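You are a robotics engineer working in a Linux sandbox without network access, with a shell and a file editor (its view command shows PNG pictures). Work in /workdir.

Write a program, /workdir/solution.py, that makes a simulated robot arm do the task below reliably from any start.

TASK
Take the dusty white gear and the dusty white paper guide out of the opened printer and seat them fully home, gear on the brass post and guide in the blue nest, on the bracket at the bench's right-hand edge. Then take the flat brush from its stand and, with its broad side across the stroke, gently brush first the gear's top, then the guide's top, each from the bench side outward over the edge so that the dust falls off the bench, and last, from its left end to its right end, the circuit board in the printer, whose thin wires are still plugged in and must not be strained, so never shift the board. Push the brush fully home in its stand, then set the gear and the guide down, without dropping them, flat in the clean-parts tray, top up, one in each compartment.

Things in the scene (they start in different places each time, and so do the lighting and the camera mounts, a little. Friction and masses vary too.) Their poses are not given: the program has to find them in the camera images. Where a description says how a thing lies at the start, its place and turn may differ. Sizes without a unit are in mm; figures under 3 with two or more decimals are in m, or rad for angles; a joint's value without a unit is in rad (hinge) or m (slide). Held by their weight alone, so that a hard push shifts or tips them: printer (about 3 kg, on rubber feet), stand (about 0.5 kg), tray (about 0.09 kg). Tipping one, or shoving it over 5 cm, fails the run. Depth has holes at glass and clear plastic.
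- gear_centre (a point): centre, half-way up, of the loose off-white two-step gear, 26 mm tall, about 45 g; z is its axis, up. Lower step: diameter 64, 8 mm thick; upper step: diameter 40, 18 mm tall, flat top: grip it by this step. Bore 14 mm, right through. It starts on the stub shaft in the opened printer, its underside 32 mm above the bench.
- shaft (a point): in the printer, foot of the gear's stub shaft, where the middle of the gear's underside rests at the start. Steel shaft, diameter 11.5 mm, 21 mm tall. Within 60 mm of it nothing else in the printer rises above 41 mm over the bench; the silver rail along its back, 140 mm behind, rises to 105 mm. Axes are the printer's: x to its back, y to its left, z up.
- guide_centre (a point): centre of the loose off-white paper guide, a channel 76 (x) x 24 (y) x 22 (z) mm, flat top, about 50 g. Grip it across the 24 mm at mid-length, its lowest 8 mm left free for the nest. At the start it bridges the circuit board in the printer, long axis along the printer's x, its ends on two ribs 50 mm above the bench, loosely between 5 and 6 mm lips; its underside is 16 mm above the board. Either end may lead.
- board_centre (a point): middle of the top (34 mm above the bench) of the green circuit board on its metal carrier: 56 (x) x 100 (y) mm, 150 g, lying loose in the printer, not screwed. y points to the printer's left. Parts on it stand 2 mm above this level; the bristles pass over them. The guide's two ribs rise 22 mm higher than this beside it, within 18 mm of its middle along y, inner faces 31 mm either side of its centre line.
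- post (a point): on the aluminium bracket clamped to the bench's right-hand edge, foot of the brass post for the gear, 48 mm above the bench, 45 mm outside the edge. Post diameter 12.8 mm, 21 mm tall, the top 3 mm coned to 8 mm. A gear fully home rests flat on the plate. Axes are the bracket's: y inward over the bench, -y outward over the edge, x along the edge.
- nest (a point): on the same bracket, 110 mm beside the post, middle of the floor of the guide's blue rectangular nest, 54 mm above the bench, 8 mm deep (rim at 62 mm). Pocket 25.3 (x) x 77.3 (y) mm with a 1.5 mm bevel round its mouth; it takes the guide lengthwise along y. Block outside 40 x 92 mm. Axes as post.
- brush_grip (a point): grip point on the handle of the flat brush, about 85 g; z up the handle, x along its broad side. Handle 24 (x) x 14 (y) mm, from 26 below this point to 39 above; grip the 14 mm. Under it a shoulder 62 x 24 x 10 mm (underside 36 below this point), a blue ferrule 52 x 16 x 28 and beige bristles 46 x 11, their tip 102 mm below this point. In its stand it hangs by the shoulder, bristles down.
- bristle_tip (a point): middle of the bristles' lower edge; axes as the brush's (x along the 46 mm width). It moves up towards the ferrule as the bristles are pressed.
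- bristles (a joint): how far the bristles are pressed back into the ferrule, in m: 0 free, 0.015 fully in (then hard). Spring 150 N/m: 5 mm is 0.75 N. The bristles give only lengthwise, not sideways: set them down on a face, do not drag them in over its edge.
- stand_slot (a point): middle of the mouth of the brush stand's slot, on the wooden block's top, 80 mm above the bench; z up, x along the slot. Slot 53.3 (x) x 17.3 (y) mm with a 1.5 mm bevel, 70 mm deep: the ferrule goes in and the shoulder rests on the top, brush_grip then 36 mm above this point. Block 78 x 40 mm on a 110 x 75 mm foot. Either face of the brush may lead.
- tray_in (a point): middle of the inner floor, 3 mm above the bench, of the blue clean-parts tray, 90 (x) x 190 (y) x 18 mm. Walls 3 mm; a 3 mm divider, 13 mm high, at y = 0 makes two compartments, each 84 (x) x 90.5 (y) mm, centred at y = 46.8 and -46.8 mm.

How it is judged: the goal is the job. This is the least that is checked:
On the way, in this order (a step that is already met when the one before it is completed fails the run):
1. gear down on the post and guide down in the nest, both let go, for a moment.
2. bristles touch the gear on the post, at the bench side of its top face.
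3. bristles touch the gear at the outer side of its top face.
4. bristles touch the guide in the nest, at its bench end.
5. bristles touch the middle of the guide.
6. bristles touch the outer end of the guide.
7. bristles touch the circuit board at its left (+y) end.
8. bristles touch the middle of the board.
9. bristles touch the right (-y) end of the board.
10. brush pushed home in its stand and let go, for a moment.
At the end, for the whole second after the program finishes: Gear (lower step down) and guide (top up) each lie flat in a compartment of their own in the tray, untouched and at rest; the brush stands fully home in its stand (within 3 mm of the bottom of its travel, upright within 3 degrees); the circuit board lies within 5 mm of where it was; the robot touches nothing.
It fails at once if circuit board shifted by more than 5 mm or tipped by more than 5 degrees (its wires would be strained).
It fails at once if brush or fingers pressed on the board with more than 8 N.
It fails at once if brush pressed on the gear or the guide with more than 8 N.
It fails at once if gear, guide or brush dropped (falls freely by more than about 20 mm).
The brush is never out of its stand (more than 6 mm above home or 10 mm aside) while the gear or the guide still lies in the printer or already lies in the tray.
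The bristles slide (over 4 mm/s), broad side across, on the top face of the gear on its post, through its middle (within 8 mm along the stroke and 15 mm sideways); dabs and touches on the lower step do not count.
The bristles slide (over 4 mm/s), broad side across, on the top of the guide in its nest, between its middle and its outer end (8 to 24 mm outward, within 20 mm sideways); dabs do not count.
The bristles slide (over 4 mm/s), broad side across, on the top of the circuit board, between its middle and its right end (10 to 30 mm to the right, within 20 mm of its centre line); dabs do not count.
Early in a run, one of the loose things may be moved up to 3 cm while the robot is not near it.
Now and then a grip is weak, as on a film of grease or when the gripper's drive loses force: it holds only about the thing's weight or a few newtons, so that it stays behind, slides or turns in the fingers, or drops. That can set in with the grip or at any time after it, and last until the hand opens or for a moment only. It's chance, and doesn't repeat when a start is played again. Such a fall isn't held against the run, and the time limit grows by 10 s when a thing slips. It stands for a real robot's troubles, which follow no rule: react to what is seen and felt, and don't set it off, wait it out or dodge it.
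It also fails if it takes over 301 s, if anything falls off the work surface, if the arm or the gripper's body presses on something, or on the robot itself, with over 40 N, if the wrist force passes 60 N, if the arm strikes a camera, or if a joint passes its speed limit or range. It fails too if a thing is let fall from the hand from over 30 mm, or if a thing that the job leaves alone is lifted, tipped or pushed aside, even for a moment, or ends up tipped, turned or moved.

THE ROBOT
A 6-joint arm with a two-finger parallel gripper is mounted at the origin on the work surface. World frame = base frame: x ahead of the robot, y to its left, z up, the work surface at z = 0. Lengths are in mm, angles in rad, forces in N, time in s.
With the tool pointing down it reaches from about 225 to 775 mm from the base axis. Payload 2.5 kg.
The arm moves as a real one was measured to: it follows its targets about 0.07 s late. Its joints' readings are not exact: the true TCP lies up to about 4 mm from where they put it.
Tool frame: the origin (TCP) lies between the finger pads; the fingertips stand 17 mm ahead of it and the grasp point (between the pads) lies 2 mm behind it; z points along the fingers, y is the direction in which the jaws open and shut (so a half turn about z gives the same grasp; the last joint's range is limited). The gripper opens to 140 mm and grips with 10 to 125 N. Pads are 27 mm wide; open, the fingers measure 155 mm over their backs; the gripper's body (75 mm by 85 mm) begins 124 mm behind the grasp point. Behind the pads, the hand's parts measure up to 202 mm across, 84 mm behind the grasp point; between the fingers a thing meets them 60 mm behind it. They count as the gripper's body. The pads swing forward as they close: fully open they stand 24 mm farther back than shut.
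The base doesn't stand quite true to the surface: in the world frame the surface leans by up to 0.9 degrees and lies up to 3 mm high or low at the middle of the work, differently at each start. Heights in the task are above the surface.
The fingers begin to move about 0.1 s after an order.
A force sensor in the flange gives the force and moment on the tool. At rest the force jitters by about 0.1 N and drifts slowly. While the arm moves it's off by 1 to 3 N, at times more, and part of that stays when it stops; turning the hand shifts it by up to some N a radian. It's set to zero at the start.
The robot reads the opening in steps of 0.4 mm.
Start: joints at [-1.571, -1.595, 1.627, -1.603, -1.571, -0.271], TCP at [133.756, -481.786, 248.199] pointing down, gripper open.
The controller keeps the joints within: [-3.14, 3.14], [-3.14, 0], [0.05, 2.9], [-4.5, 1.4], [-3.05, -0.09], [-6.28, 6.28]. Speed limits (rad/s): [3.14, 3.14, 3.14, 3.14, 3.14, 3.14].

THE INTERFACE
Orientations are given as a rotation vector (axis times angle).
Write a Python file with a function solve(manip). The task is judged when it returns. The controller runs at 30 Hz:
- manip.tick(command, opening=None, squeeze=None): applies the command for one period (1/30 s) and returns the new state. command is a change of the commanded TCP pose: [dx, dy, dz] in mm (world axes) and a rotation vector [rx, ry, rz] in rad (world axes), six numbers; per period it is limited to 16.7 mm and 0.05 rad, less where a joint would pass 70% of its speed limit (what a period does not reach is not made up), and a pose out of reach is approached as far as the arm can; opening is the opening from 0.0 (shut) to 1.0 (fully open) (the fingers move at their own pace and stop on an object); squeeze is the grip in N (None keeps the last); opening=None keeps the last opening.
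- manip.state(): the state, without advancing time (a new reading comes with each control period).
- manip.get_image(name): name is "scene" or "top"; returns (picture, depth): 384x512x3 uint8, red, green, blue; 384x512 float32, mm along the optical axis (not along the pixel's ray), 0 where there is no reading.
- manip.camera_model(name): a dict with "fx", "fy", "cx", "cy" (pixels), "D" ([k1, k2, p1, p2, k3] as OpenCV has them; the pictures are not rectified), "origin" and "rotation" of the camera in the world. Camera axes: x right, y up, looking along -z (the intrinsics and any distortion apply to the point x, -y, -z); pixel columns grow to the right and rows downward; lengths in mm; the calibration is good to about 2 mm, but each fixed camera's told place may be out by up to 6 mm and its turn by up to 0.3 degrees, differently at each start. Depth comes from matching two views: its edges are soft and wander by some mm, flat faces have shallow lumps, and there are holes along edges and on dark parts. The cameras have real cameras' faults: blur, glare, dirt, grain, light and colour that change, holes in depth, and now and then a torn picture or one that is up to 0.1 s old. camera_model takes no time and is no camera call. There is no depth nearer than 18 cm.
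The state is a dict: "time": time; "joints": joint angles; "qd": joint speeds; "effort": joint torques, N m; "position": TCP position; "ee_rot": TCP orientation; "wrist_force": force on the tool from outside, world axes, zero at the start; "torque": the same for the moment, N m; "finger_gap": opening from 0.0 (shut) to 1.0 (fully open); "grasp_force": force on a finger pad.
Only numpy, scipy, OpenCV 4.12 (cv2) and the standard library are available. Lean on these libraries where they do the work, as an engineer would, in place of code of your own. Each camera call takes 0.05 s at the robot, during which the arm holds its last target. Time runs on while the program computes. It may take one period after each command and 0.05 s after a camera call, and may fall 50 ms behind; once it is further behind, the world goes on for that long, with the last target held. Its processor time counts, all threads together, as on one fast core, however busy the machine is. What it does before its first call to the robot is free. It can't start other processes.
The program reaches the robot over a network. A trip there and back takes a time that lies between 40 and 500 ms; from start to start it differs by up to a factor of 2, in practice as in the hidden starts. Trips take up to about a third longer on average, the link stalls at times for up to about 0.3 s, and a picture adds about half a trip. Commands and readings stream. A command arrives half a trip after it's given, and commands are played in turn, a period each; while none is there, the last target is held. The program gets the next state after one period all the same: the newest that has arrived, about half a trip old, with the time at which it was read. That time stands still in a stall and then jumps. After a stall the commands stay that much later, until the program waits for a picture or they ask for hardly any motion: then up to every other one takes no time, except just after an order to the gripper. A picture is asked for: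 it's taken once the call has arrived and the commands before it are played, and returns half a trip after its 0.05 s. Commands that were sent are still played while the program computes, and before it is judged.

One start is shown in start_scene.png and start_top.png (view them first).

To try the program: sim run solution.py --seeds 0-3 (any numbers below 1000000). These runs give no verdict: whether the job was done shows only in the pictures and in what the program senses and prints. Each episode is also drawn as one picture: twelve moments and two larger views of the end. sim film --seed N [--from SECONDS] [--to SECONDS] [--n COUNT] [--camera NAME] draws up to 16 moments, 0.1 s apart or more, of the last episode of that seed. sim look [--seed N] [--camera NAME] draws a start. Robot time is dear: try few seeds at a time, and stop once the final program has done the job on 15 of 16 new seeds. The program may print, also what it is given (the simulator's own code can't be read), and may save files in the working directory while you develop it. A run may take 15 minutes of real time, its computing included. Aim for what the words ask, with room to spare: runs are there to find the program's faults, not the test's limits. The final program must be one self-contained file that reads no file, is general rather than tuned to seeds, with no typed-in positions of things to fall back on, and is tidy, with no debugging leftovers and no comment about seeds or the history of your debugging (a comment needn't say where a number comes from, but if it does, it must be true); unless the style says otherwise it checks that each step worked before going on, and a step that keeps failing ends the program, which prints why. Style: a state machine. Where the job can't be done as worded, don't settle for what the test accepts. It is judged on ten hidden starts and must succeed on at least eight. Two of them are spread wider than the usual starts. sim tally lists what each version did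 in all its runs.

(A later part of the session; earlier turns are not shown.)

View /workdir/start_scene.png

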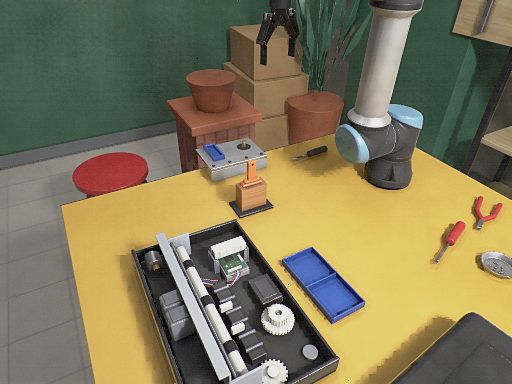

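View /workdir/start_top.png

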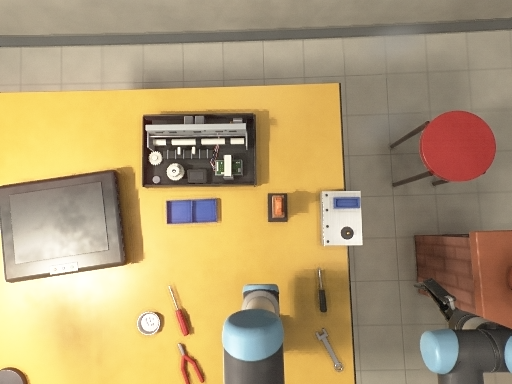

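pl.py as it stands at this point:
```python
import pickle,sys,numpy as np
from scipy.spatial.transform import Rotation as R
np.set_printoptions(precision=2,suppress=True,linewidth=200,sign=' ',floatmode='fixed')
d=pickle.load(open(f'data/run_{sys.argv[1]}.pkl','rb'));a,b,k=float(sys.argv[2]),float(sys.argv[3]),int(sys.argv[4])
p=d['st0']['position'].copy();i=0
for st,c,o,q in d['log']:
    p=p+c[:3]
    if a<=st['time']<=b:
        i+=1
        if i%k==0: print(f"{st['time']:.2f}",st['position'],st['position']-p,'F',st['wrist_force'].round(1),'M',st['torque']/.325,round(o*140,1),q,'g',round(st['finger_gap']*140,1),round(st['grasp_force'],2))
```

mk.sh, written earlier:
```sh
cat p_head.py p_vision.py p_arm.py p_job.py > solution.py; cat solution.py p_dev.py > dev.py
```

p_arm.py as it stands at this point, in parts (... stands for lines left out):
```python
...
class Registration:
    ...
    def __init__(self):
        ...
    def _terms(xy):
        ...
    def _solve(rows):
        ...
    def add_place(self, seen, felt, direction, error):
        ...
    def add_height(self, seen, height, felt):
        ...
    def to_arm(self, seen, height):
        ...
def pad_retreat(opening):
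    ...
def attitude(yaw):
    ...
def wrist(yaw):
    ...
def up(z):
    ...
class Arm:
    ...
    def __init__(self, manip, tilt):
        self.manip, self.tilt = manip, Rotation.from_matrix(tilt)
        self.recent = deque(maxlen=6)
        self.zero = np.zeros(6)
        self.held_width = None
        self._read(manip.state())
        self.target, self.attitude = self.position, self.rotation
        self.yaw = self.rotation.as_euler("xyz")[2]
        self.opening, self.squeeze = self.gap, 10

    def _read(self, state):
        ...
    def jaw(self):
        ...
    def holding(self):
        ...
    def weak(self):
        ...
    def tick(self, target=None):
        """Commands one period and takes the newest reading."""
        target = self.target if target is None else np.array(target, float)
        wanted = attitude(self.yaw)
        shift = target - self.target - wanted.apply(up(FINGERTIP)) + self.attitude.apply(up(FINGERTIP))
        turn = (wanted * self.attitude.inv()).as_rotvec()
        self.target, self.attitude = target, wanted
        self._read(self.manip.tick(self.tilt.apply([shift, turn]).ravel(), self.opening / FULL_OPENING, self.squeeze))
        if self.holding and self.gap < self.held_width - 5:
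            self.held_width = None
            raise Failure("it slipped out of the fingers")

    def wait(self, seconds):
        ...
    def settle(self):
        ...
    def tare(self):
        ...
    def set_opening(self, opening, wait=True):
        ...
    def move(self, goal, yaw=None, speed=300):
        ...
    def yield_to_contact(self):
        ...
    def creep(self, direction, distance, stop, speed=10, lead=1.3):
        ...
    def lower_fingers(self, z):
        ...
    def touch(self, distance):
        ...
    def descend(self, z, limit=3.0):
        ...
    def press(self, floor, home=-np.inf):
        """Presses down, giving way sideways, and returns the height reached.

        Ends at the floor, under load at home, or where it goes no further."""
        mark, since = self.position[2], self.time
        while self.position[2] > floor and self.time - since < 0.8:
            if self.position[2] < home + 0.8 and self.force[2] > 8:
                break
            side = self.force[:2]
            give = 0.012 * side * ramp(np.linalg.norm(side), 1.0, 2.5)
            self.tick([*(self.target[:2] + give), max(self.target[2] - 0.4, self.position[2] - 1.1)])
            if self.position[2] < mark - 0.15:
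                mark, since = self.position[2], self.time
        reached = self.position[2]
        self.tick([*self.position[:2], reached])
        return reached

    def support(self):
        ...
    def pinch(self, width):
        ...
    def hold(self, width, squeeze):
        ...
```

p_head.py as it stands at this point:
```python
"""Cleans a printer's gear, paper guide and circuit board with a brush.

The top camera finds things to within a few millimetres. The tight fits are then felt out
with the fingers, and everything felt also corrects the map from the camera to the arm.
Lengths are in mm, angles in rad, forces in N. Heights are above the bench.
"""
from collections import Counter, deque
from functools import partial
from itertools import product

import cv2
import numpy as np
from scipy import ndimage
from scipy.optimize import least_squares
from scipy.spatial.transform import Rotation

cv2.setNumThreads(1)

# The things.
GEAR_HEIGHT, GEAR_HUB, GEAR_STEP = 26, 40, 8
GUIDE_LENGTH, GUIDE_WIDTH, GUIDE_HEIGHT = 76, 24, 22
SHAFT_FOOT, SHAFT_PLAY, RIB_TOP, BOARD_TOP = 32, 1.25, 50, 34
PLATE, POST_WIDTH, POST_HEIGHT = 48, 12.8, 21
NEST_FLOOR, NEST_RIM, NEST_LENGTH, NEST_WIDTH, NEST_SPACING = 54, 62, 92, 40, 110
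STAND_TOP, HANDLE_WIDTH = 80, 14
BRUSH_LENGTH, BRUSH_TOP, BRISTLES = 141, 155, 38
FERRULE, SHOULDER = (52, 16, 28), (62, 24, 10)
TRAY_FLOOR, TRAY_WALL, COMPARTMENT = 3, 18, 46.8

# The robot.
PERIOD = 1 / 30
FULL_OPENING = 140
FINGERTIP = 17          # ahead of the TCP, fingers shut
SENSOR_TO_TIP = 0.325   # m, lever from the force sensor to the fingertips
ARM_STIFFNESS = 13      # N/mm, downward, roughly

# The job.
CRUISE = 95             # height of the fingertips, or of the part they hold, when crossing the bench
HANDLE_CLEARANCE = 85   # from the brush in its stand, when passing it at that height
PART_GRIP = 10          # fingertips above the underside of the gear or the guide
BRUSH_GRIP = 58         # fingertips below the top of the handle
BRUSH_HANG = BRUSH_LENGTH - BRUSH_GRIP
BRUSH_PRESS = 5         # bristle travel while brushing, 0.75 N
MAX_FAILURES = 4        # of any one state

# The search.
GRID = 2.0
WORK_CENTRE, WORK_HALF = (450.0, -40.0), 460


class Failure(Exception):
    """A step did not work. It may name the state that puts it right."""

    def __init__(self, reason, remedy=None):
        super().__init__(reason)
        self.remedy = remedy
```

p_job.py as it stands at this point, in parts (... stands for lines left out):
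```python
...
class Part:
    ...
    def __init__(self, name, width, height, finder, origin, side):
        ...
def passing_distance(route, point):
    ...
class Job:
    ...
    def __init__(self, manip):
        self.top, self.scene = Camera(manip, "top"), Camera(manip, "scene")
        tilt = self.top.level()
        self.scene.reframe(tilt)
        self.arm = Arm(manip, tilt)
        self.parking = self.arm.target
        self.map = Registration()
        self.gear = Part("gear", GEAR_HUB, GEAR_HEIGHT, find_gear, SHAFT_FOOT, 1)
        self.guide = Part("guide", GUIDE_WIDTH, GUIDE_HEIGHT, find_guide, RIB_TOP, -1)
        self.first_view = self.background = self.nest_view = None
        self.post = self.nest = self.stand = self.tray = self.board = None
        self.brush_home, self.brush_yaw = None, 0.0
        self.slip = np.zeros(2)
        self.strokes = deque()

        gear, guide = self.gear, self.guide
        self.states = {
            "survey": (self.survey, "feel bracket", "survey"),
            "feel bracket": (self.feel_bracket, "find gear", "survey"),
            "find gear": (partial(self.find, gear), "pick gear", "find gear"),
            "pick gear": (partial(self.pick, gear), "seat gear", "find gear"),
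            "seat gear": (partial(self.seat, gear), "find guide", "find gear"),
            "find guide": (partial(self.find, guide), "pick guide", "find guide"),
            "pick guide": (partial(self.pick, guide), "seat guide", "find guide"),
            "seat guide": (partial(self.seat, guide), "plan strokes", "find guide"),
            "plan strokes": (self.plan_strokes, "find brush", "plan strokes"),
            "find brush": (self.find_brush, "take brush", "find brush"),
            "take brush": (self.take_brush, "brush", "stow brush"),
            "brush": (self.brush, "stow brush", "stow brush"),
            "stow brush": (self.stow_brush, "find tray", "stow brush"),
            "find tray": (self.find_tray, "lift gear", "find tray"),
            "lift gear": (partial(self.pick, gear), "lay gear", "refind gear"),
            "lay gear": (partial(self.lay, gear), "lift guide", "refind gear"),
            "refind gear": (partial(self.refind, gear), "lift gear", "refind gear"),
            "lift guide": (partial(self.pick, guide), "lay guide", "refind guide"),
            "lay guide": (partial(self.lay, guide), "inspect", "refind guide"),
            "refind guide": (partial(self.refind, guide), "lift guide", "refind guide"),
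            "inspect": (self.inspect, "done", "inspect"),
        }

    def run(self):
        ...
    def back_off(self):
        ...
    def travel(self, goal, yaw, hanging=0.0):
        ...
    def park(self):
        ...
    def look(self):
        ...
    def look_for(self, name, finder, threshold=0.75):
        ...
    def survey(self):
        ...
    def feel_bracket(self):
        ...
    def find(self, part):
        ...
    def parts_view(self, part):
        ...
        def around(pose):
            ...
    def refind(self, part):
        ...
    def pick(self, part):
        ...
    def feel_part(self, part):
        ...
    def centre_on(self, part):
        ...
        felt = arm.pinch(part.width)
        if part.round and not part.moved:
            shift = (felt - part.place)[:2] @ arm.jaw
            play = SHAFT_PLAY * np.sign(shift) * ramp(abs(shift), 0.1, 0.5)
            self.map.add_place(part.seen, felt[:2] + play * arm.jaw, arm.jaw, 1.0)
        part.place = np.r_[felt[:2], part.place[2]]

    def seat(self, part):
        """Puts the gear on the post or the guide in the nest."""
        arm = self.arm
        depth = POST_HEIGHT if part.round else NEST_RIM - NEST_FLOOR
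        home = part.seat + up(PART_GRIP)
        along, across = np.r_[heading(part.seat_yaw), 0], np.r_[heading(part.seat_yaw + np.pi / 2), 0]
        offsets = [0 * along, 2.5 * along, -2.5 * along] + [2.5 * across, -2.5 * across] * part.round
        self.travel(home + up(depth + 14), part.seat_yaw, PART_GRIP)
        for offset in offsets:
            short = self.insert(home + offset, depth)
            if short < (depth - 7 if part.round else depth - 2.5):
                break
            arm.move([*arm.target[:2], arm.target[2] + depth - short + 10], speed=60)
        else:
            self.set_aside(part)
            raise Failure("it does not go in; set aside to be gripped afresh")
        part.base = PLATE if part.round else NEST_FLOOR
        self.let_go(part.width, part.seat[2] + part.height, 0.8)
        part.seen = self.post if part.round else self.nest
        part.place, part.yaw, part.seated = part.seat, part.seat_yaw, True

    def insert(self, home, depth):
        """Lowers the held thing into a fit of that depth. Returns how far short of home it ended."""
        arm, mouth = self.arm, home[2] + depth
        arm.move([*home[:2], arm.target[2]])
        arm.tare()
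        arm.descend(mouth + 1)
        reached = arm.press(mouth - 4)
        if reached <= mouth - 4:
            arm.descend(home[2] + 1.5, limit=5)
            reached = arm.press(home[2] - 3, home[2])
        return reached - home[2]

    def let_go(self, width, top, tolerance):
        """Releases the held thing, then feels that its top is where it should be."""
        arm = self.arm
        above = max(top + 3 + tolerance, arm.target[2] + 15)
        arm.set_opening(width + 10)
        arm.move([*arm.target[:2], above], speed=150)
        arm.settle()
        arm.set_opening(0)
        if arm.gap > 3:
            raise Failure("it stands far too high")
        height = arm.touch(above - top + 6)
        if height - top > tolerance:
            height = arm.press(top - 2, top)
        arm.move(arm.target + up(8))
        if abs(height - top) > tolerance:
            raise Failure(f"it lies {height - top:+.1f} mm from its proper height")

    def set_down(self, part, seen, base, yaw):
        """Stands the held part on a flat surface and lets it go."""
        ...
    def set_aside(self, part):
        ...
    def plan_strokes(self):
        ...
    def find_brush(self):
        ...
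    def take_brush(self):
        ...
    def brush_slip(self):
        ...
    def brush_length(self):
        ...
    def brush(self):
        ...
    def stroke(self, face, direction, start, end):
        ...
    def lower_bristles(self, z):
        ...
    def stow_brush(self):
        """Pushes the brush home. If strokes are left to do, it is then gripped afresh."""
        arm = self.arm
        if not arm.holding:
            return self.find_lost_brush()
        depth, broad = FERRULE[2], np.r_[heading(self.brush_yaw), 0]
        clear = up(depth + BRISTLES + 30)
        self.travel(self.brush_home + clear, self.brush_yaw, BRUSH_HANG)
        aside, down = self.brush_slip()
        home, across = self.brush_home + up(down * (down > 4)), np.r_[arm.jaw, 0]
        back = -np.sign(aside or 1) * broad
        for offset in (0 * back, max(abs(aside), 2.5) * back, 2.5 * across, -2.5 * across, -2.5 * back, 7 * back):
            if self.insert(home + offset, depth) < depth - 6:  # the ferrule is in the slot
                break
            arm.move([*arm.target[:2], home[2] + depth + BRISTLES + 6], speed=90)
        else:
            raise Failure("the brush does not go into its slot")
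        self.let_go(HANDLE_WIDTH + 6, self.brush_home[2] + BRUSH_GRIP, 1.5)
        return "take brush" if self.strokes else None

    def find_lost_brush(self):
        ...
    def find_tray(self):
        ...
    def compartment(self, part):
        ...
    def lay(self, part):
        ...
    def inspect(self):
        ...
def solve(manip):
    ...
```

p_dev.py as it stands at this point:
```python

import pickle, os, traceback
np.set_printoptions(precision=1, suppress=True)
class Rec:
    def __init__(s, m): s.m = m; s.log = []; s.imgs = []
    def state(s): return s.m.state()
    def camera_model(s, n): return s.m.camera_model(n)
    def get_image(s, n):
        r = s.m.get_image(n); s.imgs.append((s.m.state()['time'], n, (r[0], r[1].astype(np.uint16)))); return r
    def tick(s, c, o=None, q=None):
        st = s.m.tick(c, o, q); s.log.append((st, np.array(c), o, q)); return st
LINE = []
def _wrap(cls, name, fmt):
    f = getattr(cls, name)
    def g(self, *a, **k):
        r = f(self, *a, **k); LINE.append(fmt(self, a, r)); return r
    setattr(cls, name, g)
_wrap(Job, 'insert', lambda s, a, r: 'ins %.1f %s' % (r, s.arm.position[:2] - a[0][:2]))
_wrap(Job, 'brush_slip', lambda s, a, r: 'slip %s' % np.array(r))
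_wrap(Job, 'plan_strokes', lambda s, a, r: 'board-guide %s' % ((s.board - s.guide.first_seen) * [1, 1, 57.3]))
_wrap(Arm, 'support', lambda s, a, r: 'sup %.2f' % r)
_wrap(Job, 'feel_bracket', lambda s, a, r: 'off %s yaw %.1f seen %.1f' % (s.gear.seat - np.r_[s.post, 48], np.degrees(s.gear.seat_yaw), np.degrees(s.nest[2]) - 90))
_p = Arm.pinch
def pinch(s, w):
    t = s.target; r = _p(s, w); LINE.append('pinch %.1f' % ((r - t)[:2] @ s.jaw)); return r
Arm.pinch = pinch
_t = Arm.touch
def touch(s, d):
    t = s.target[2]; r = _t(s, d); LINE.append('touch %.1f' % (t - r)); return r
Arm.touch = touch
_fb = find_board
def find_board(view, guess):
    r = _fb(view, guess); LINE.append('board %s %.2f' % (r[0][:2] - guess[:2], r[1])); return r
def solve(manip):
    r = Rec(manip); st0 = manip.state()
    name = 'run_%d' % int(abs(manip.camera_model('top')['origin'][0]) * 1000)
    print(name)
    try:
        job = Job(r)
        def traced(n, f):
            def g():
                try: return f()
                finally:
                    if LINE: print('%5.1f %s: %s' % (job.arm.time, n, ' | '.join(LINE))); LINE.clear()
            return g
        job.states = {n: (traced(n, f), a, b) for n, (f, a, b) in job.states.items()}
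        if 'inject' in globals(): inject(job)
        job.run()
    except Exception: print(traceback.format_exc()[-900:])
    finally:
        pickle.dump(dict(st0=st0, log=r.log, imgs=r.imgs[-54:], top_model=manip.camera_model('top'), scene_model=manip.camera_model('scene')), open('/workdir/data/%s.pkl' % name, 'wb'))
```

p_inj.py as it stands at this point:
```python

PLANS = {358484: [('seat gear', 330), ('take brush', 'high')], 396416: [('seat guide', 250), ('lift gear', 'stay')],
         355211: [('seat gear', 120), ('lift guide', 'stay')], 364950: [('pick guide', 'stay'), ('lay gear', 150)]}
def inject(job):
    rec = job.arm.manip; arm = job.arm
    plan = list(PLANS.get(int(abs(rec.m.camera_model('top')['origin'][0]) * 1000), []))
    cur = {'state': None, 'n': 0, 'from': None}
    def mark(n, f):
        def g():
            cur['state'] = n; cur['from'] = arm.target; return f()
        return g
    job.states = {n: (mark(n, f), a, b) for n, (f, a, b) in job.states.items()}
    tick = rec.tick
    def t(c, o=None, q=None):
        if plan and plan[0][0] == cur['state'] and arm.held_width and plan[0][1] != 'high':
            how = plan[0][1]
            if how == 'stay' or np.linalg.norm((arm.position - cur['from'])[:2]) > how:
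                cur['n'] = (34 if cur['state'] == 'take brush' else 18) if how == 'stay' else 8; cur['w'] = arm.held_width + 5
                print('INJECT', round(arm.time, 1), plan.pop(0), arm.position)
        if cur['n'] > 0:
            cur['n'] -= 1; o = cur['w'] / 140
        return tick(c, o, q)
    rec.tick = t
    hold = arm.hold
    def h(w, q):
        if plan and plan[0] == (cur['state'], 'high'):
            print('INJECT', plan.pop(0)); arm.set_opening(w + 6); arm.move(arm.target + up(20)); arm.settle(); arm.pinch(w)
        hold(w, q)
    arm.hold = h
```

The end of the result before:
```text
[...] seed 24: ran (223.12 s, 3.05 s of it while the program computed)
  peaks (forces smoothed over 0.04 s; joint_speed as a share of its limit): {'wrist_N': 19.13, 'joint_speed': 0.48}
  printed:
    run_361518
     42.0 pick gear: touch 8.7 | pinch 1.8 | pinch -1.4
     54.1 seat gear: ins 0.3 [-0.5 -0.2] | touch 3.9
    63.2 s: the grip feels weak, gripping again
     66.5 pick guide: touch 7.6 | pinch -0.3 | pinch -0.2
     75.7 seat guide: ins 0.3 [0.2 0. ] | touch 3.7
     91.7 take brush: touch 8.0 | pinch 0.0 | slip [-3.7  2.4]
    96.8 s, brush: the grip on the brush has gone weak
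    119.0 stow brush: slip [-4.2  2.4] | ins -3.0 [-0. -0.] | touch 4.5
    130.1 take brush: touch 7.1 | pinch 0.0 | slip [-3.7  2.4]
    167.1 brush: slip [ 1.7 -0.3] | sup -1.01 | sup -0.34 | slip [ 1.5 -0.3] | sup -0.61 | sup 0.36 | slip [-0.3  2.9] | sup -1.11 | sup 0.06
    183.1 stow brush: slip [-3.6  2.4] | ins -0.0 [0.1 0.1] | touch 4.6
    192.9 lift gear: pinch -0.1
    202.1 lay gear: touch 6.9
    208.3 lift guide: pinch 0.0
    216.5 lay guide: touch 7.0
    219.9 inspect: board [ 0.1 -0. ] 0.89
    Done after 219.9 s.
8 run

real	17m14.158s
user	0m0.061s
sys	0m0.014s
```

```bash
cd /workdir; python3 pl.py 372331 61.5 78.5 8 | cut -c1-150; echo;  python3 pl.py 363126 63.5 80.5 8| cut -c1-150
```

```text
61.73 [626.45 -22.63  77.32] [-0.00  0.02 -0.00] F [-4.30 -4.80  1.10] M [-0.17  0.20 -0.15] 25.7 15 g 29.5 0.0
62.00 [626.46 -22.64  77.32] [ 0.01  0.01 -0.00] F [-4.30 -4.10  1.60] M [ 0.21  0.21 -0.19] 20.3 15 g 24.0 0.4
62.27 [626.49 -22.64  77.41] [ 0.03  0.01  0.09] F [-4.40 -4.70  1.90] M [-0.07  0.44 -0.17] 18.2 15 g 23.2 14.71
62.53 [626.55 -22.64  77.52] [ 0.10  0.01  0.20] F [-4.40 -4.50  3.00] M [-0.11  0.42 -0.16] 0.0 30 g 22.0 31.34
62.79 [626.57 -22.64  77.53] [ 0.13 -0.03 -2.02] F [-4.10 -4.70  3.10] M [-0.12  0.41 -0.19] 0.0 30 g 22.0 31.34
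63.07 [626.29 -22.49  83.48] [-0.06 -0.06 -9.84] F [-5.10 -4.90 -0.20] M [-0.10  0.21 -0.20] 0.0 30 g 22.0 31.1
63.32 [626.31 -22.34  97.74] [ 0.04 -0.07 -7.01] F [-3.60 -4.60 -0.60] M [-0.07  0.18 -0.16] 0.0 30 g 22.0 31.1
63.60 [626.29 -22.25 105.33] [ 0.02  0.00 -0.45] F [-4.30 -4.80 -0.40] M [-0.11  0.20 -0.17] 0.0 30 g 22.0 31.1
63.86 [626.05 -22.13 112.40] [-0.11 -0.07 -8.12] F [-4.00 -4.70 -0.90] M [-0.08  0.17 -0.20] 0.0 30 g 22.0 31.1
64.12 [626.02 -23.60 120.58] [ 0.83  7.85 -0.06] F [-4.80 -4.00 -1.10] M [ 0.15  0.15 -0.18] 0.0 30 g 22.0 31.1
64.40 [624.09 -41.73 120.73] [ 1.70 16.91 -0.28] F [-3.90 -4.60 -0.60] M [ 0.10  0.17 -0.15] 0.0 30 g 22.0 31.09
64.63 [621.22 -69.80 121.09] [ 3.17 30.97 -0.46] F [-4.80 -1.30  0.10] M [ 0.09  0.17 -0.13] 0.0 30 g 22.0 31.09
64.92 [ 617.91 -101.92  121.57] [ 5.28 51.44 -0.67] F [-3.60 -1.00 -0.00] M [ 0.66  0.15 -0.09] 0.0 30 g 22.0 31.09
65.19 [ 612.35 -156.01  122.23] [ 5.66 54.88 -0.76] F [-2.70 -2.70 -1.10] M [ 0.08  0.15 -0.03] 0.0 30 g 22.0 31.08
65.46 [ 606.42 -213.62  123.00] [ 5.54 53.65 -0.74] F [-3.50  0.40 -1.80] M [ 0.03  0.14 -0.02] 0.0 30 g 22.0 31.08
65.73 [ 600.45 -271.44  123.75] [ 4.65 45.10 -0.64] F [-3.50  0.40 -0.20] M [ 0.02  0.15 -0.03] 0.0 30 g 22.0 31.08
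66.00 [ 595.42 -319.89  124.35] [ 3.43 33.62 -0.52] F [-1.80  2.00 -0.90] M [ 0.01  0.11 -0.06] 0.0 30 g 22.0 31.08
66.27 [ 591.71 -355.71  124.82] [ 1.86 18.56 -0.32] F [ 0.40 -0.80  0.10] M [-0.04  0.07 -0.06] 0.0 30 g 22.0 31.08
66.53 [ 589.69 -375.06  125.04] [ 0.19  2.95  3.78] F [ 1.70  1.30 -1.40] M [-0.04 -0.05 -0.16] 0.0 30 g 22.0 31.08
66.79 [ 589.60 -378.13  120.24] [-0.00  0.09 14.11] F [ 2.80  0.80  0.50] M [ 0.09  0.01 -0.10] 0.0 30 g 22.0 31.09
67.07 [ 589.47 -378.12  105.85] [-0.13  0.10 -0.28] F [ 1.70  1.10 -0.20] M [ 0.12  0.02 -0.12] 0.0 30 g 22.0 31.09
67.33 [ 589.57 -378.17  106.05] [-0.03  0.05 -0.07] F [ 1.80  0.90 -0.20] M [ 0.12  0.00 -0.12] 0.0 30 g 22.0 31.09
67.60 [ 589.61 -378.25  105.60] [-0.01  0.01  2.45] F [ 1.50  0.40  0.80] M [ 0.11  0.05 -0.07] 0.0 30 g 22.0 31.09
67.86 [ 589.59 -378.25  101.33] [-0.06  0.07  2.23] F [ 1.60 -0.10  0.10] M [ 0.12  0.04 -0.08] 0.0 30 g 22.0 31.09
68.12 [ 589.61 -378.27   97.08] [-0.07  0.11  2.40] F [ 1.20  0.90 -0.00] M [ 0.13  0.01 -0.09] 0.0 30 g 22.0 31.09
68.40 [ 589.62 -378.29   93.14] [-0.07  0.10  0.02] F [ 1.90  0.40 -0.20] M [ 0.12  0.01 -0.07] 0.0 30 g 22.0 31.09
68.67 [ 589.66 -378.34   91.93] [-0.04  0.08  0.68] F [ 1.60  0.50  0.90] M [ 0.14 -0.00 -0.04] 0.0 30 g 22.0 31.17
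68.92 [ 589.95 -378.58   91.38] [ 0.27 -0.16  1.10] F [ 0.40  2.60  7.00] M [ 0.94  0.75 -0.17] 0.0 30 g 22.0 31.74
69.19 [ 590.05 -378.61   91.20] [ 0.47 -0.32  1.07] F [ 0.30  3.00  9.80] M [ 0.99  0.78 -0.13] 0.0 30 g 22.0 31.93
69.46 [ 590.01 -378.54   91.17] [ 0.50 -0.33  1.11] F [ 1.00  2.30  9.10] M [ 0.35  0.13 -0.07] 0.0 30 g 22.0 31.93
69.73 [ 590.02 -378.50   91.18] [ 0.50 -0.30  1.11] F [ 1.50  2.20  9.30] M [ 0.29  0.04 -0.08] 0.0 30 g 22.0 31.94
70.00 [ 590.10 -378.54   91.56] [ 0.12 -0.06 -4.14] F [ 0.60  1.20  4.10] M [ 0.24  0.66 -0.15] 0.0 30 g 22.0 31.51
70.26 [ 589.96 -378.44  100.75] [ 0.18 -2.28 -1.34] F [ 0.80  0.20  0.10] M [ 0.08 -0.04 -0.07] 0.0 30 g 22.0 31.14
70.53 [ 589.75 -375.71  102.06] [-0.01  0.07 -0.03] F [ 1.20  0.30 -0.20] M [ 0.09  0.04 -0.03] 0.0 30 g 22.0 31.13
70.80 [ 589.74 -375.71  102.02] [-0.02  0.08  0.60] F [ 1.20 -0.10 -0.20] M [ 0.09  0.03 -0.03] 0.0 30 g 22.0 31.13
71.07 [ 589.72 -375.76   99.33] [-0.08  0.08  2.26] F [ 1.40 -0.20 -0.50] M [ 0.10 -0.01 -0.04] 0.0 30 g 22.0 31.13
71.33 [ 589.74 -375.84   95.47] [-0.08  0.06  2.27] F [ 1.60  0.80  0.40] M [ 0.11  0.05 -0.10] 0.0 30 g 22.0 31.13
71.60 [ 589.76 -375.86   92.99] [-0.07  0.06  1.10] F [ 2.40  0.40 -0.40] M [ 0.08 -0.01 -0.11] 0.0 30 g 22.0 31.13
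71.87 [ 589.92 -375.98   91.88] [ 0.06 -0.05  0.96] F [ 1.30  0.90  6.10] M [ 1.47  1.51  0.07] 0.0 30 g 22.0 31.68
72.13 [ 590.09 -376.11   91.63] [ 0.23 -0.18  1.09] F [  0.50   1.30  10.30] M [ 2.60  2.27  0.17] 0.0 30 g 22.0 32.04
72.40 [ 590.12 -376.12   91.58] [ 0.27 -0.22  1.13] F [-0.00  1.30 11.70] M [ 2.84  2.55  0.19] 0.0 30 g 22.0 32.13
72.66 [ 590.08 -376.09   91.54] [ 0.26 -0.23  1.08] F [  0.20   1.40  11.90] M [ 2.70  2.39  0.16] 0.0 30 g 22.0 32.14
72.93 [ 590.09 -376.06   91.55] [-0.01  0.04 -0.33] F [  0.40   1.30  11.70] M [ 2.57  2.25  0.15] 0.0 30 g 22.0 32.14
73.20 [ 589.97 -375.93   96.47] [-0.05  0.03 -5.62] F [ 2.10  0.20 -0.90] M [ 0.10 -0.03 -0.05] 0.0 30 g 22.0 31.1
73.46 [ 589.69 -379.09  102.19] [ 0.20  1.68  0.04] F [ 2.00 -0.70 -0.80] M [-0.08 -0.02 -0.05] 0.0 30 g 22.0 31.1
73.73 [ 589.45 -380.75  102.09] [-0.04  0.02 -0.07] F [ 1.80  0.80  0.00] M [ 0.09  0.03 -0.09] 0.0 30 g 22.0 31.1
73.99 [ 589.51 -380.76  101.85] [-0.00  0.05  2.61] F [ 2.00  1.10  0.60] M [ 0.10  0.01 -0.07] 0.0 30 g 22.0 31.1
74.27 [ 589.51 -380.81   97.66] [-0.02  0.05  2.09] F [ 1.60  0.40  0.70] M [ 0.11  0.05 -0.06] 0.0 30 g 22.0 31.1
74.53 [ 589.50 -380.83   93.55] [-0.05  0.07  0.40] F [ 1.20  0.20 -0.60] M [ 0.09  0.03 -0.06] 0.0 30 g 22.0 31.1
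74.80 [ 589.54 -380.88   92.20] [-0.03  0.04  0.74] F [ 2.10  1.00 -0.10] M [ 0.14  0.01 -0.12] 0.0 30 g 22.0 31.1
74.99 [ 589.78 -381.05   91.62] [ 0.21 -0.16  1.10] F [ 1.50  2.50  7.00] M [ 0.58  0.55 -0.17] 0.0 30 g 22.0 31.75
75.33 [ 589.92 -381.11   91.48] [ 0.37 -0.30  1.08] F [ 1.00  2.80  9.20] M [ 0.76  1.02 -0.20] 0.0 30 g 22.0 31.92
75.60 [ 589.93 -381.02   91.41] [ 0.42 -0.37  1.07] F [ 1.40  2.80  9.90] M [ 0.59  0.79 -0.19] 0.0 30 g 22.0 31.96
75.87 [ 589.92 -380.98   91.42] [ 0.43 -0.39  1.10] F [ 1.80  2.10  9.50] M [-0.06  0.47 -0.16] 0.0 30 g 22.0 31.94
76.13 [ 589.93 -381.00   91.45] [ 0.43 -0.41  1.14] F [ 1.80  1.60  9.50] M [-0.27  0.38 -0.16] 0.0 30 g 22.0 31.92
76.39 [ 589.93 -381.08   91.71] [ 0.05 -0.13 -4.14] F [ 1.30  1.30  4.80] M [-0.28  0.87 -0.24] 0.0 30 g 22.0 31.54
76.67 [ 589.91 -380.89  101.10] [ 0.09 -0.08 -5.18] F [ 1.50  1.00  0.10] M [ 0.12 -0.02 -0.10] 0.0 30 g 22.0 31.1
76.93 [ 589.69 -380.59  116.77] [ 0.00 -0.05 -9.27] F [ 1.80  0.20 -0.40] M [ 0.11  0.01 -0.05] 0.0 30 g 22.0 31.1
77.20 [ 589.97 -376.72  125.90] [ -1.71 -15.69   0.12] F [ 0.60 -0.30 -0.10] M [-0.26  0.05 -0.07] 0.0 30 g 22.0 31.1
77.47 [ 593.49 -342.60  125.40] [ -3.24 -30.97   0.26] F [ 0.20 -0.10 -0.70] M [-0.13  0.00 -0.05] 0.0 30 g 22.0 31.1
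77.73 [ 599.23 -287.12  124.75] [ -3.24 -31.66   0.36] F [ 1.40  0.10  0.30] M [ 0.11 -0.01 -0.03] 0.0 30 g 22.0 31.1
78.00 [ 604.42 -236.32  124.12] [ -1.80 -17.53   0.20] F [ 1.60  1.40  0.20] M [ 0.39 -0.03 -0.06] 0.0 30 g 22.0 31.1
78.26 [ 606.70 -214.08  123.82] [-0.09 -0.20  8.04] F [ 1.90  0.70 -0.00] M [ 0.42  0.01 -0.04] 0.0 30 g 22.0 31.1

63.76 [662.91 -96.96  73.01] [ 0.02 -0.02  0.13] F [ 0.70 -0.90  1.40] M [-0.03  0.09 -0.16] 18.2 15 g 23.2 14.63
64.03 [662.89 -96.95  73.00] [ 0.01 -0.02  0.12] F [ 0.60 -0.90  1.70] M [-0.02  0.13 -0.15] 0.0 30 g 23.2 14.64
64.28 [662.98 -96.99  73.10] [ 0.10 -0.05  0.22] F [ 1.00 -0.80  2.30] M [-0.04  0.05 -0.13] 0.0 30 g 22.0 31.43
64.55 [662.98 -96.98  73.12] [ 0.08 -0.06 -3.18] F [ 1.40 -1.00  1.30] M [-0.17 -0.36 -0.14] 0.0 30 g 22.0 31.38
64.83 [662.80 -96.86  80.76] [ -0.17   0.02 -10.06] F [ 1.40 -1.00 -1.00] M [-0.15 -0.06 -0.22] 0.0 30 g 22.0 31.25
65.03 [662.96 -96.85  92.39] [-0.07 -0.00 -8.35] F [ 0.50 -1.00 -1.10] M [-0.09 -0.05 -0.19] 0.0 30 g 22.0 31.25
65.36 [662.95 -96.81 100.17] [-0.08  0.04 -0.71] F [ 2.80 -0.90  0.30] M [ 0.00 -0.26 -0.31] 0.0 30 g 22.0 31.25
65.62 [662.80 -96.78 101.76] [ -0.29   0.02 -12.06] F [ 2.60 -1.20 -2.00] M [-0.12 -0.15 -0.28] 0.0 30 g 22.0 31.25
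65.89 [663.23 -96.99 118.13] [ 1.78  3.94 -0.03] F [ 1.80 -1.20  0.30] M [ 0.02 -0.22 -0.22] 0.0 30 g 22.0 31.25
66.16 [ 658.67 -107.67  118.13] [ 6.45 16.33 -0.16] F [ 1.10 -0.20 -0.10] M [ 0.18 -0.24 -0.18] 0.0 30 g 22.0 31.22
66.42 [ 646.59 -137.93  118.29] [10.37 26.03 -0.20] F [ 1.60  1.10 -0.10] M [ 0.13 -0.23 -0.11] 0.0 30 g 22.0 31.18
66.68 [ 629.21 -181.38  118.55] [13.32 33.36 -0.20] F [ 0.40 -0.90 -0.40] M [ 0.05 -0.21 -0.11] 0.0 30 g 22.0 31.19
66.96 [ 607.42 -235.89  118.85] [13.10 32.71 -0.18] F [-1.10  1.60 -0.90] M [-0.04 -0.08 -0.06] 0.0 30 g 22.0 31.2
67.22 [ 587.52 -285.52  119.07] [12.71 31.83 -0.21] F [ 0.60 -0.70  0.50] M [-0.03 -0.09  0.03] 0.0 30 g 22.0 31.2
67.49 [ 568.85 -332.10  119.29] [ 8.54 21.47 -0.17] F [ 0.20 -0.30 -1.00] M [-0.11  0.01  0.02] 0.0 30 g 22.0 31.2
67.76 [ 556.73 -362.31  119.43] [ 3.69  9.42 -0.13] F [ 0.20  0.00  0.10] M [-0.11  0.05  0.07] 0.0 30 g 22.0 31.2
68.01 [ 552.42 -373.11  119.43] [ 0.03  0.15  9.34] F [-0.30  0.20 -0.10] M [-0.11  0.07  0.01] 0.0 30 g 22.0 31.2
68.29 [ 552.21 -373.17  102.83] [-0.13  0.12  2.21] F [-1.30 -0.20 -1.10] M [-0.07 -0.01 -0.12] 0.0 30 g 22.0 31.2
68.56 [ 552.31 -373.25  100.56] [-0.04  0.04 -0.06] F [-0.40  0.10 -0.30] M [-0.01 -0.05  0.01] 0.0 30 g 22.0 31.21
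68.82 [ 552.29 -373.27  100.57] [-0.05  0.02  1.28] F [-0.20  0.10 -0.50] M [ 0.02 -0.01 -0.03] 0.0 30 g 22.0 31.2
69.10 [ 552.23 -373.22   97.67] [-0.08  0.09  2.38] F [-0.20  0.10 -0.10] M [-0.01 -0.05 -0.03] 0.0 30 g 22.0 31.2
69.34 [ 552.25 -373.25   94.40] [-0.05  0.07  2.64] F [-0.00  1.50  0.20] M [ 0.03 -0.09  0.10] 0.0 30 g 22.0 31.21
69.62 [ 552.25 -373.31   90.46] [-0.03  0.02  2.14] F [-0.80  0.90 -0.70] M [ 0.07 -0.01  0.05] 0.0 30 g 22.0 31.21
69.89 [ 552.20 -373.28   87.53] [-0.07  0.06  0.72] F [-0.50  0.40 -0.80] M [ 0.02  0.01 -0.04] 0.0 30 g 22.0 31.2
70.16 [ 552.35 -373.37   86.62] [ 0.08 -0.04  1.12] F [-1.00  0.20  2.90] M [ 0.14  0.24 -0.10] 0.0 30 g 22.0 31.47
70.42 [ 552.59 -373.60   86.19] [ 0.35 -0.28  1.07] F [-1.40  1.50  8.70] M [ 0.59  0.56 -0.14] 0.0 30 g 22.0 31.98
70.68 [ 552.62 -373.56   86.06] [ 0.49 -0.35  1.09] F [-1.70  1.70 10.60] M [ 0.78  0.71 -0.15] 0.0 30 g 22.0 32.11
70.95 [ 552.59 -373.53   86.05] [ 0.53 -0.40  1.09] F [-1.20  1.20 10.20] M [ 0.40  0.30 -0.13] 0.0 30 g 22.0 32.1
71.22 [ 552.55 -373.53   86.08] [ 0.50 -0.40  1.11] F [-0.50  0.80  9.50] M [-0.14 -0.26 -0.03] 0.0 30 g 22.0 32.09
71.49 [ 552.54 -373.55   86.08] [-0.07  0.01  0.00] F [-0.60  0.80  9.60] M [-0.11 -0.23 -0.03] 0.0 30 g 22.0 32.09
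71.76 [ 552.51 -373.42   88.97] [-0.15  0.10 -7.33] F [-1.50  0.10 -0.80] M [ 0.03  0.04 -0.04] 0.0 30 g 22.0 31.24
72.03 [ 552.39 -372.07   96.63] [ 0.18 -1.26  0.02] F [-0.10 -0.30 -0.80] M [ 0.07  0.06 -0.07] 0.0 30 g 22.0 31.24
72.29 [ 552.16 -370.78   96.57] [-0.05  0.03 -0.04] F [-0.30  0.50 -0.70] M [ 0.06 -0.02  0.06] 0.0 30 g 22.0 31.24
72.55 [ 552.19 -370.78   96.47] [-0.01  0.03  2.72] F [ 0.40  0.40 -0.40] M [ 0.02 -0.03  0.05] 0.0 30 g 22.0 31.24
72.83 [ 552.15 -370.80   92.62] [-0.03  0.03  2.20] F [ 0.20 -0.50 -0.70] M [-0.02 -0.04 -0.00] 0.0 30 g 22.0 31.24
73.09 [ 552.13 -370.81   88.69] [-0.03  0.02  1.08] F [-0.30 -0.70  0.20] M [-0.09 -0.11 -0.04] 0.0 30 g 22.0 31.24
73.34 [ 552.11 -370.80   87.51] [-0.04  0.04  1.11] F [-0.20 -0.10  0.20] M [-0.05 -0.07 -0.04] 0.0 30 g 22.0 31.24
73.62 [ 552.19 -370.86   86.25] [ 0.04 -0.02  0.95] F [-1.50  0.70  4.00] M [ 0.85  0.94  0.04] 0.0 30 g 22.0 31.6
73.89 [ 552.33 -371.02   85.74] [ 0.28 -0.20  1.04] F [-2.40  1.20 10.50] M [ 2.49  2.04  0.11] 0.0 30 g 22.0 32.17
74.16 [ 552.31 -371.04   85.72] [ 0.49 -0.29  1.12] F [-2.00  1.00 11.50] M [ 2.41  1.41  0.03] 0.0 30 g 22.0 32.24
74.42 [ 552.20 -371.01   85.69] [ 0.49 -0.28  1.09] F [-1.50  0.40 11.40] M [ 2.10  0.56 -0.10] 0.0 30 g 22.0 32.25
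74.69 [ 552.18 -371.01   85.73] [ 0.48 -0.27  1.10] F [-1.00  0.20 10.90] M [ 2.01  0.25 -0.12] 0.0 30 g 22.0 32.22
74.96 [ 552.31 -370.99   86.57] [ 0.05  0.02 -7.31] F [-0.30 -0.30 -0.30] M [-0.12 -0.07 -0.06] 0.0 30 g 22.0 31.24
75.22 [ 552.29 -371.26   96.53] [-0.15  4.54 -0.10] F [-0.90  0.20 -0.70] M [ 0.20  0.09 -0.02] 0.0 30 g 22.0 31.24
75.47 [ 552.38 -375.81   96.54] [-0.07 -0.01 -0.08] F [-0.30  0.50 -0.30] M [-0.01 -0.05  0.03] 0.0 30 g 22.0 31.24
75.76 [ 552.40 -375.75   96.57] [-0.04  0.05  1.28] F [-0.30  0.50 -0.10] M [-0.00 -0.04  0.03] 0.0 30 g 22.0 31.24
76.02 [ 552.35 -375.73   93.83] [-0.07  0.09  2.50] F [ 0.30  0.90 -0.80] M [ 0.04  0.00  0.05] 0.0 30 g 22.0 31.24
76.29 [ 552.35 -375.77   90.30] [-0.05  0.06  2.45] F [-0.20 -0.10 -0.40] M [ 0.01 -0.03 -0.01] 0.0 30 g 22.0 31.24
76.56 [ 552.31 -375.76   87.53] [-0.08  0.07  0.71] F [-0.60  0.60 -0.40] M [ 0.03 -0.01  0.00] 0.0 30 g 22.0 31.24
76.82 [ 552.47 -375.91   86.69] [ 0.08 -0.08  1.11] F [-0.90  1.20  3.10] M [ 0.07  0.23 -0.01] 0.0 30 g 22.0 31.49
77.09 [ 552.73 -376.12   86.30] [ 0.37 -0.31  1.08] F [-1.50  1.90  9.40] M [ 0.34  0.47 -0.04] 0.0 30 g 22.0 32.03
77.36 [ 552.75 -376.15   86.23] [ 0.42 -0.40  1.13] F [-1.20  1.70 10.60] M [ 0.49  0.68 -0.08] 0.0 30 g 22.0 32.12
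77.62 [ 552.75 -376.08   86.19] [ 0.44 -0.36  1.08] F [-0.90  1.50 10.50] M [ 0.29  0.47 -0.05] 0.0 30 g 22.0 32.12
77.89 [ 552.75 -376.09   86.21] [ 0.46 -0.40  1.13] F [-0.80  1.50 10.50] M [ 0.13  0.31 -0.03] 0.0 30 g 22.0 32.11
78.16 [ 552.84 -376.18   86.70] [ 0.02 -0.10 -5.61] F [-0.30 -0.30  1.90] M [-0.53  0.14 -0.01] 0.0 30 g 22.0 31.39
78.42 [ 552.85 -376.12   95.84] [-0.02 -0.06 -7.50] F [-0.00  0.20 -0.00] M [-0.01 -0.03 -0.02] 0.0 30 g 22.0 31.22
78.69 [ 552.87 -375.97  112.24] [ 0.09 -0.10 -7.34] F [-1.20  1.40 -0.30] M [ 0.04  0.03  0.02] 0.0 30 g 22.0 31.22
78.96 [ 550.14 -373.83  119.53] [10.83 -8.65 -0.08] F [ 1.00  0.20 -0.40] M [-0.16 -0.27  0.06] 0.0 30 g 22.0 31.22
79.22 [ 529.43 -357.38  119.52] [ 22.12 -17.62  -0.17] F [-0.70 -0.60  0.30] M [-0.12 -0.20 -0.03] 0.0 30 g 22.0 31.22
79.49 [ 492.43 -327.98  119.70] [ 28.34 -22.54  -0.10] F [-0.40 -0.20  0.90] M [-0.12 -0.15 -0.05] 0.0 30 g 22.0 31.22
79.76 [ 452.75 -296.29  119.99] [ 33.18 -26.20   0.08] F [ 1.20 -2.70 -0.30] M [-0.72 -0.91 -0.11] 0.0 30 g 22.0 31.21
80.03 [ 412.52 -264.50  119.95] [ 28.58 -22.70  -0.05] F [-1.10 -0.40 -2.60] M [ 0.05  0.08 -0.06] 0.0 30 g 22.0 31.22
80.28 [ 380.21 -238.83  120.06] [ 14.85 -11.78   0.02] F [-0.50  0.60 -0.80] M [ 0.09  0.16 -0.04] 0.0 30 g 22.0 31.22
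```

```bash
cd /workdir; python3 - <<'E'
def rep(s,a,b):
    assert s.count(a)==1,(s.count(a),a)
    return s.replace(a,b)
def between(s,a,b,new):
    i=s.index(a);j=s.index(b,i);return s[:i]+new+s[j:]
s=open('p_arm.py').read()
s=rep(s,'''        reached = self.position[2]
''','''        fx, fy, fz, mx, my, _ = np.mean(self.recent, axis=0) - self.zero
        self.contact = 1000 * np.array([-my - SENSOR_TO_TIP * fx, mx - SENSOR_TO_TIP * fy]) / max(fz, 1)
        reached = self.position[2]
''')
s=rep(s,'''        self.held_width = None
        self._read''','''        self.held_width = None
        self.contact = np.zeros(2)  # where the last press bore, from the tool's axis
        self._read''')
open('p_arm.py','w').write(s)
s=open('p_head.py').read()
s=rep(s,"BRUSH_LENGTH, BRUSH_TOP, BRISTLES = 141, 155, 38","BRUSH_LENGTH, BRUSH_TOP, BRISTLES, BRISTLE_TRAVEL = 141, 155, 38, 15")
open('p_head.py','w').write(s)
s=open('p_job.py').read()
s=between(s,"    def seat(self","    def let_go",'''    def seat(self, part):
        """Puts the gear on the post or the guide in the nest."""
        home = part.seat + up(PART_GRIP)
        if part.round:
            depth, slack = POST_HEIGHT, POST_HEIGHT - 7
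            offsets = [np.zeros(2), *(2.5 * heading(angle) for angle in np.arange(6) * np.pi / 3)]
        else:
            depth, slack = NEST_RIM - NEST_FLOOR, NEST_RIM - NEST_FLOOR - 2.5
            offsets = self.away_from_contact(heading(part.seat_yaw))
        self.travel(home + up(depth + 14), part.seat_yaw, PART_GRIP)
        if not self.insert(home, depth, slack, offsets):
            self.set_aside(part)
            raise Failure("it does not go in; set aside to be gripped afresh")
        part.base = PLATE if part.round else NEST_FLOOR
        self.let_go(part.width, part.seat[2] + part.height, 0.8)
        part.seen = self.post if part.round else self.nest
        part.place, part.yaw, part.seated = part.seat, part.seat_yaw, True

    def away_from_contact(self, along):
        """Offsets along the guide, each a step away from the end that last rested on the rim."""
        offset, step, last = 0.0, 1.2, 0
        for _ in range(7):
            yield offset * along
            end = np.sign(self.arm.contact @ along)
            if end == -last:
                step /= 2
            offset, last = offset - step * end, end

    def insert(self, home, depth, slack, offsets):
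        """Tries the held thing in a fit of that depth at each offset, until it ends within slack of home."""
        arm, mouth = self.arm, home[2] + depth
        for offset in offsets:
            arm.move([*(home[:2] + offset), arm.target[2]])
            arm.tare()
            arm.descend(mouth + 1)
            reached = arm.press(mouth - 4)
            if reached <= mouth - 4:
                arm.descend(home[2] + 1.5, limit=5)
                reached = arm.press(home[2] - 3, home[2])
            if reached < home[2] + slack:
                return True
            on_bristles = reached > mouth + BRISTLE_TRAVEL
            arm.move(arm.target + up(3 + BRISTLE_TRAVEL * on_bristles), speed=60)
        arm.move(arm.target + up(depth), speed=60)
        return False

''')
s=between(s,"        depth, broad = FERRULE[2]","        self.let_go(HANDLE",'''        depth = FERRULE[2]
        self.travel(self.brush_home + up(depth + BRISTLES + 30), self.brush_yaw, BRUSH_HANG)
        aside, down = self.brush_slip()
        back, across = -np.sign(aside or 1) * heading(self.brush_yaw), arm.jaw
        offsets = [0 * back, *(size * way for size in (1.3, 2.6) for way in (back, across, -across, -back)),
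                   *(size * back for size in np.arange(3.9, abs(aside) + 3, 1.3))]
        if not self.insert(self.brush_home + up(down * (down > 4)), depth, depth - 6, offsets):
            raise Failure("the brush does not go into its slot")
''')
open('p_job.py','w').write(s)
s=open('p_dev.py').read()
s=rep(s,"'ins %.1f %s' % (r, s.arm.position[:2] - a[0][:2]))","'ins %s %s' % (r, s.arm.position - a[0]))\n_wrap(Arm, 'press', lambda s, a, r: 'p%.1f%s' % (r - a[0], s.contact.round()))")
open('p_dev.py','w').write(s)
s=open('p_inj.py').read()
s=between(s,"PLANS","def inject","""PLANS = {358484: [('take brush', 'high')], 373155: [('pick guide', 'along'), ('take brush', 'along')]}
""")
s=rep(s,"plan[0][1] != 'high'","plan[0][1] not in ('high', 'along')")
s=rep(s,"        hold(w, q)\n","""        if plan and plan[0] == (cur['state'], 'along'):
            print('INJECT', plan.pop(0)); arm.set_opening(w + 6); arm.move(arm.target + np.r_[3.3 * heading(arm.yaw), 0]); arm.settle(); arm.pinch(w)
            if cur['state'] == 'take brush': job.brush_home = job.brush_home + np.r_[1.5 * heading(arm.yaw), 0] * 0
        hold(w, q)
""")
open('p_inj.py','w').write(s)
E
rm data/run_*; sh mk.sh; cat dev.py p_inj.py > inj.py; time sim run inj.py --seeds 12,20,22,25 | grep -v -e "plan strokes" -e drawn
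```

```text
seed 12: ran (200.37 s, 3.62 s of it while the program computed)
  peaks (forces smoothed over 0.04 s; joint_speed as a share of its limit): {'wrist_N': 18.55, 'joint_speed': 0.47}
  printed:
    run_358484
     24.6 feel bracket: touch 23.8 | pinch -0.4 | pinch -6.8 | pinch -0.7 | off [-0.6 -6.8 -5.8] yaw -2.4 seen -2.1
    42.2 s: the grip feels weak, gripping again
     45.2 pick gear: touch 10.5 | pinch 0.1 | pinch 1.3 | pinch 0.1
     56.3 seat gear: p-0.1[ -35. -177.] | p3.2[-37. -40.] | ins True [ 0.1 -0.1  0.1] | touch 3.7
     65.6 pick guide: touch 8.0 | pinch 0.0
     74.7 seat guide: p-0.1[213.  74.] | p2.8[16. 59.] | ins True [ 0.3  0.  -0.2] | touch 4.1
    INJECT ('take brush', 'high')
     91.8 take brush: touch 6.8 | pinch 0.0 | pinch 0.0 | slip [-2.2 23.5]
    91.8 s, take brush: the brush has slid 23 mm down and -2 mm aside in the fingers
    103.4 stow brush: slip [-1.3 23.4] | p-0.0[-23.  16.] | p-0.2[ 118. -115.] | ins True [-0.1  0.  -3.2] | touch 4.6
    113.8 take brush: touch 7.0 | pinch 0.0 | slip [-1.3  2.8]
    149.2 brush: slip [1.7 0.6] | sup -0.75 | sup 0.08 | slip [1.6 0.5] | sup 0.01 | sup 0.71 | slip [0.6 2.1] | sup -0.47 | sup 0.50
    162.8 stow brush: slip [-0.5  3.1] | p-0.0[ 162. -176.] | p3.0[  59. -116.] | ins True [ 0.2  0.  -0. ] | touch 4.6
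    172.0 lift gear: pinch -0.0
    180.2 lay gear: p5.4[ 74. 193.] | touch 6.7
    186.3 lift guide: pinch 0.0
    194.2 lay guide: p5.7[  2. -28.] | touch 6.7
    197.3 inspect: board [0.  0.1] 0.87
    Done after 197.3 s.
seed 20: ran (182.94 s, 3.44 s of it while the program computed)
  peaks (forces smoothed over 0.04 s; joint_speed as a share of its limit): {'wrist_N': 19.52, 'joint_speed': 0.47}
  printed:
    run_372331
     24.6 feel bracket: touch 24.0 | pinch -1.3 | pinch 3.2 | pinch -0.5 | off [-1.1  3.3 -6. ] yaw -3.1 seen -2.8
     42.4 pick gear: touch 5.7 | pinch 1.8 | pinch -0.0
     53.5 seat gear: p-0.1[-345.  -10.] | p3.0[-190.   41.] | ins True [ 0.2 -0.2 -0. ] | touch 4.0
     63.1 pick guide: touch 7.8 | pinch -0.1
     71.7 seat guide: p-0.1[287. 120.] | p3.1[ 7. 44.] | ins True [ 0.1 -0.1  0.1] | touch 3.9
     88.1 take brush: touch 7.3 | pinch -0.0 | slip [0. 0.]
    121.2 brush: slip [0.1 0.8] | sup -0.94 | sup 0.22 | slip [-0.6  1. ] | sup -0.67 | sup 0.53 | slip [-0.1 -0.7] | sup -0.70 | sup 0.82
    135.0 stow brush: slip [0.  0.8] | p-0.1[ 211. -136.] | p3.0[303. -23.] | ins True [ 0.1 -0.1 -0. ] | touch 4.5
    143.1 lift gear: pinch -0.1
    155.4 lay gear: p5.3[ 27. -69.] | touch 7.2
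    163.8 lift guide: pinch 0.0
    174.9 lay guide: p5.2[ -64. -232.] | touch 7.1
    179.7 inspect: board [-0.1  0.2] 0.91
    Done after 179.7 s.
seed 22: ran (257.93 s, 5.97 s of it while the program computed)
  peaks (forces smoothed over 0.04 s; joint_speed as a share of its limit): {'wrist_N': 18.25, 'joint_speed': 0.54}
  printed:
    run_363126
     26.8 feel bracket: touch 18.8 | pinch 1.3 | pinch -0.9 | pinch 0.6 | off [ 1.3 -0.9 -0.8] yaw 2.7 seen 2.3
     44.1 pick gear: touch 8.5 | pinch 0.6 | pinch 0.6
     55.5 seat gear: p-0.1[-42. 185.] | p3.4[10. 50.] | ins True [-0.  -0.2  0.3] | touch 3.7
     65.2 pick guide: touch 8.1 | pinch -0.1
     74.5 seat guide: p-0.7[ 39. -47.] | p0.8[ -4. -47.] | ins True [ 0.3 -0.4 -2.2]
    74.5 s, seat guide: it stands far too high
     91.3 pick guide: touch 10.9 | pinch 0.7
    125.4 seat guide: p3.4[-33. -29.] | p3.3[ -2. -22.] | p2.5[13. 39.] | p2.5[ 6. 59.] | p3.3[ -1. -17.] | p3.3[ 7. -2.] | p2.5[-29.  26.] | ins False [ 0.   1.6 10.9] | p8.8[ 6. 33.] | touch 6.7
    125.4 s, seat guide: it does not go in; set aside to be gripped afresh
    140.7 pick guide: touch 13.7 | pinch 0.0
    149.1 seat guide: p-0.0[-53. 104.] | p2.9[31. 73.] | ins True [ 0.2 -0.2 -0.1] | touch 3.9
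    166.2 take brush: touch 7.3 | pinch 0.0 | slip [-3.2  0. ]
    202.8 brush: slip [ 0.8 -1.1] | sup -0.71 | sup 0.66 | slip [ 0.7 -1. ] | sup -0.84 | sup 0.07 | slip [-0.5  1. ] | sup -1.15 | sup 0.25
    218.2 stow brush: slip [-3.8  0.3] | p-0.2[-21.  66.] | p3.0[50. 45.] | ins True [ 0.2  0.1 -0.1] | touch 4.5
    228.3 lift gear: pinch -0.0
    237.1 lay gear: p5.3[22. 92.] | touch 6.9
    243.2 lift guide: pinch 0.0
    251.7 lay guide: p5.4[-24. -39.] | touch 6.8
    255.0 inspect: board [-0. -0.] 0.91
    Done after 255.0 s.
seed 25: ran (190.7 s, 3.98 s of it while the program computed)
  peaks (forces smoothed over 0.04 s; joint_speed as a share of its limit): {'wrist_N': 17.25, 'joint_speed': 0.48}
  printed:
    run_373155
     22.7 feel bracket: touch 13.1 | pinch 2.7 | pinch -2.3 | pinch 0.5 | off [ 2.7 -2.3  4.9] yaw -0.8 seen -1.0
     39.3 pick gear: touch 6.6 | pinch 3.2 | pinch 0.0
     50.1 seat gear: p-0.2[  76. -202.] | p3.0[-78.  30.] | ins True [ 0.2 -0.1  0. ] | touch 3.9
    INJECT ('pick guide', 'along')
     61.2 pick guide: touch 7.9 | pinch 0.0 | pinch 0.0
     74.7 seat guide: p3.6[ 3. 39.] | p3.6[14. 39.] | p-0.3[-205.  146.] | p3.1[-16. 120.] | ins True [ 0.2 -2.5  0.1] | touch 3.7
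    INJECT ('take brush', 'along')
     91.8 take brush: touch 7.6 | pinch 0.0 | pinch 0.0 | slip [-2.2 -2.4]
    127.6 brush: slip [-1.5  0.3] | sup -0.65 | sup 0.46 | slip [-1.5 -0.5] | sup -0.50 | sup 0.65 | slip [-2.9 -1.7] | sup -0.95 | sup -0.08
    153.0 stow brush: slip [-2.2 -2.4] | p3.6[-38.  17.] | p3.2[-35.  -3.] | p3.7[ -8. -10.] | p3.8[4. 9.] | p3.7[-19.  -7.] | p-0.2[-301.  117.] | p3.0[-29.  81.] | ins True [ 2.6 -0.8 -0. ] | touch 4.5
    162.8 lift gear: pinch -0.0
    170.6 lay gear: p5.5[ -67. -120.] | touch 6.8
    176.7 lift guide: pinch 0.0
    184.3 lay guide: p5.2[ 27. -17.] | touch 6.8
    187.7 inspect: board [0.1 0. ] 0.86
    Done after 187.7 s.
4 run

real	8m57.811s
user	0m0.071s
sys	0m0.015s
```

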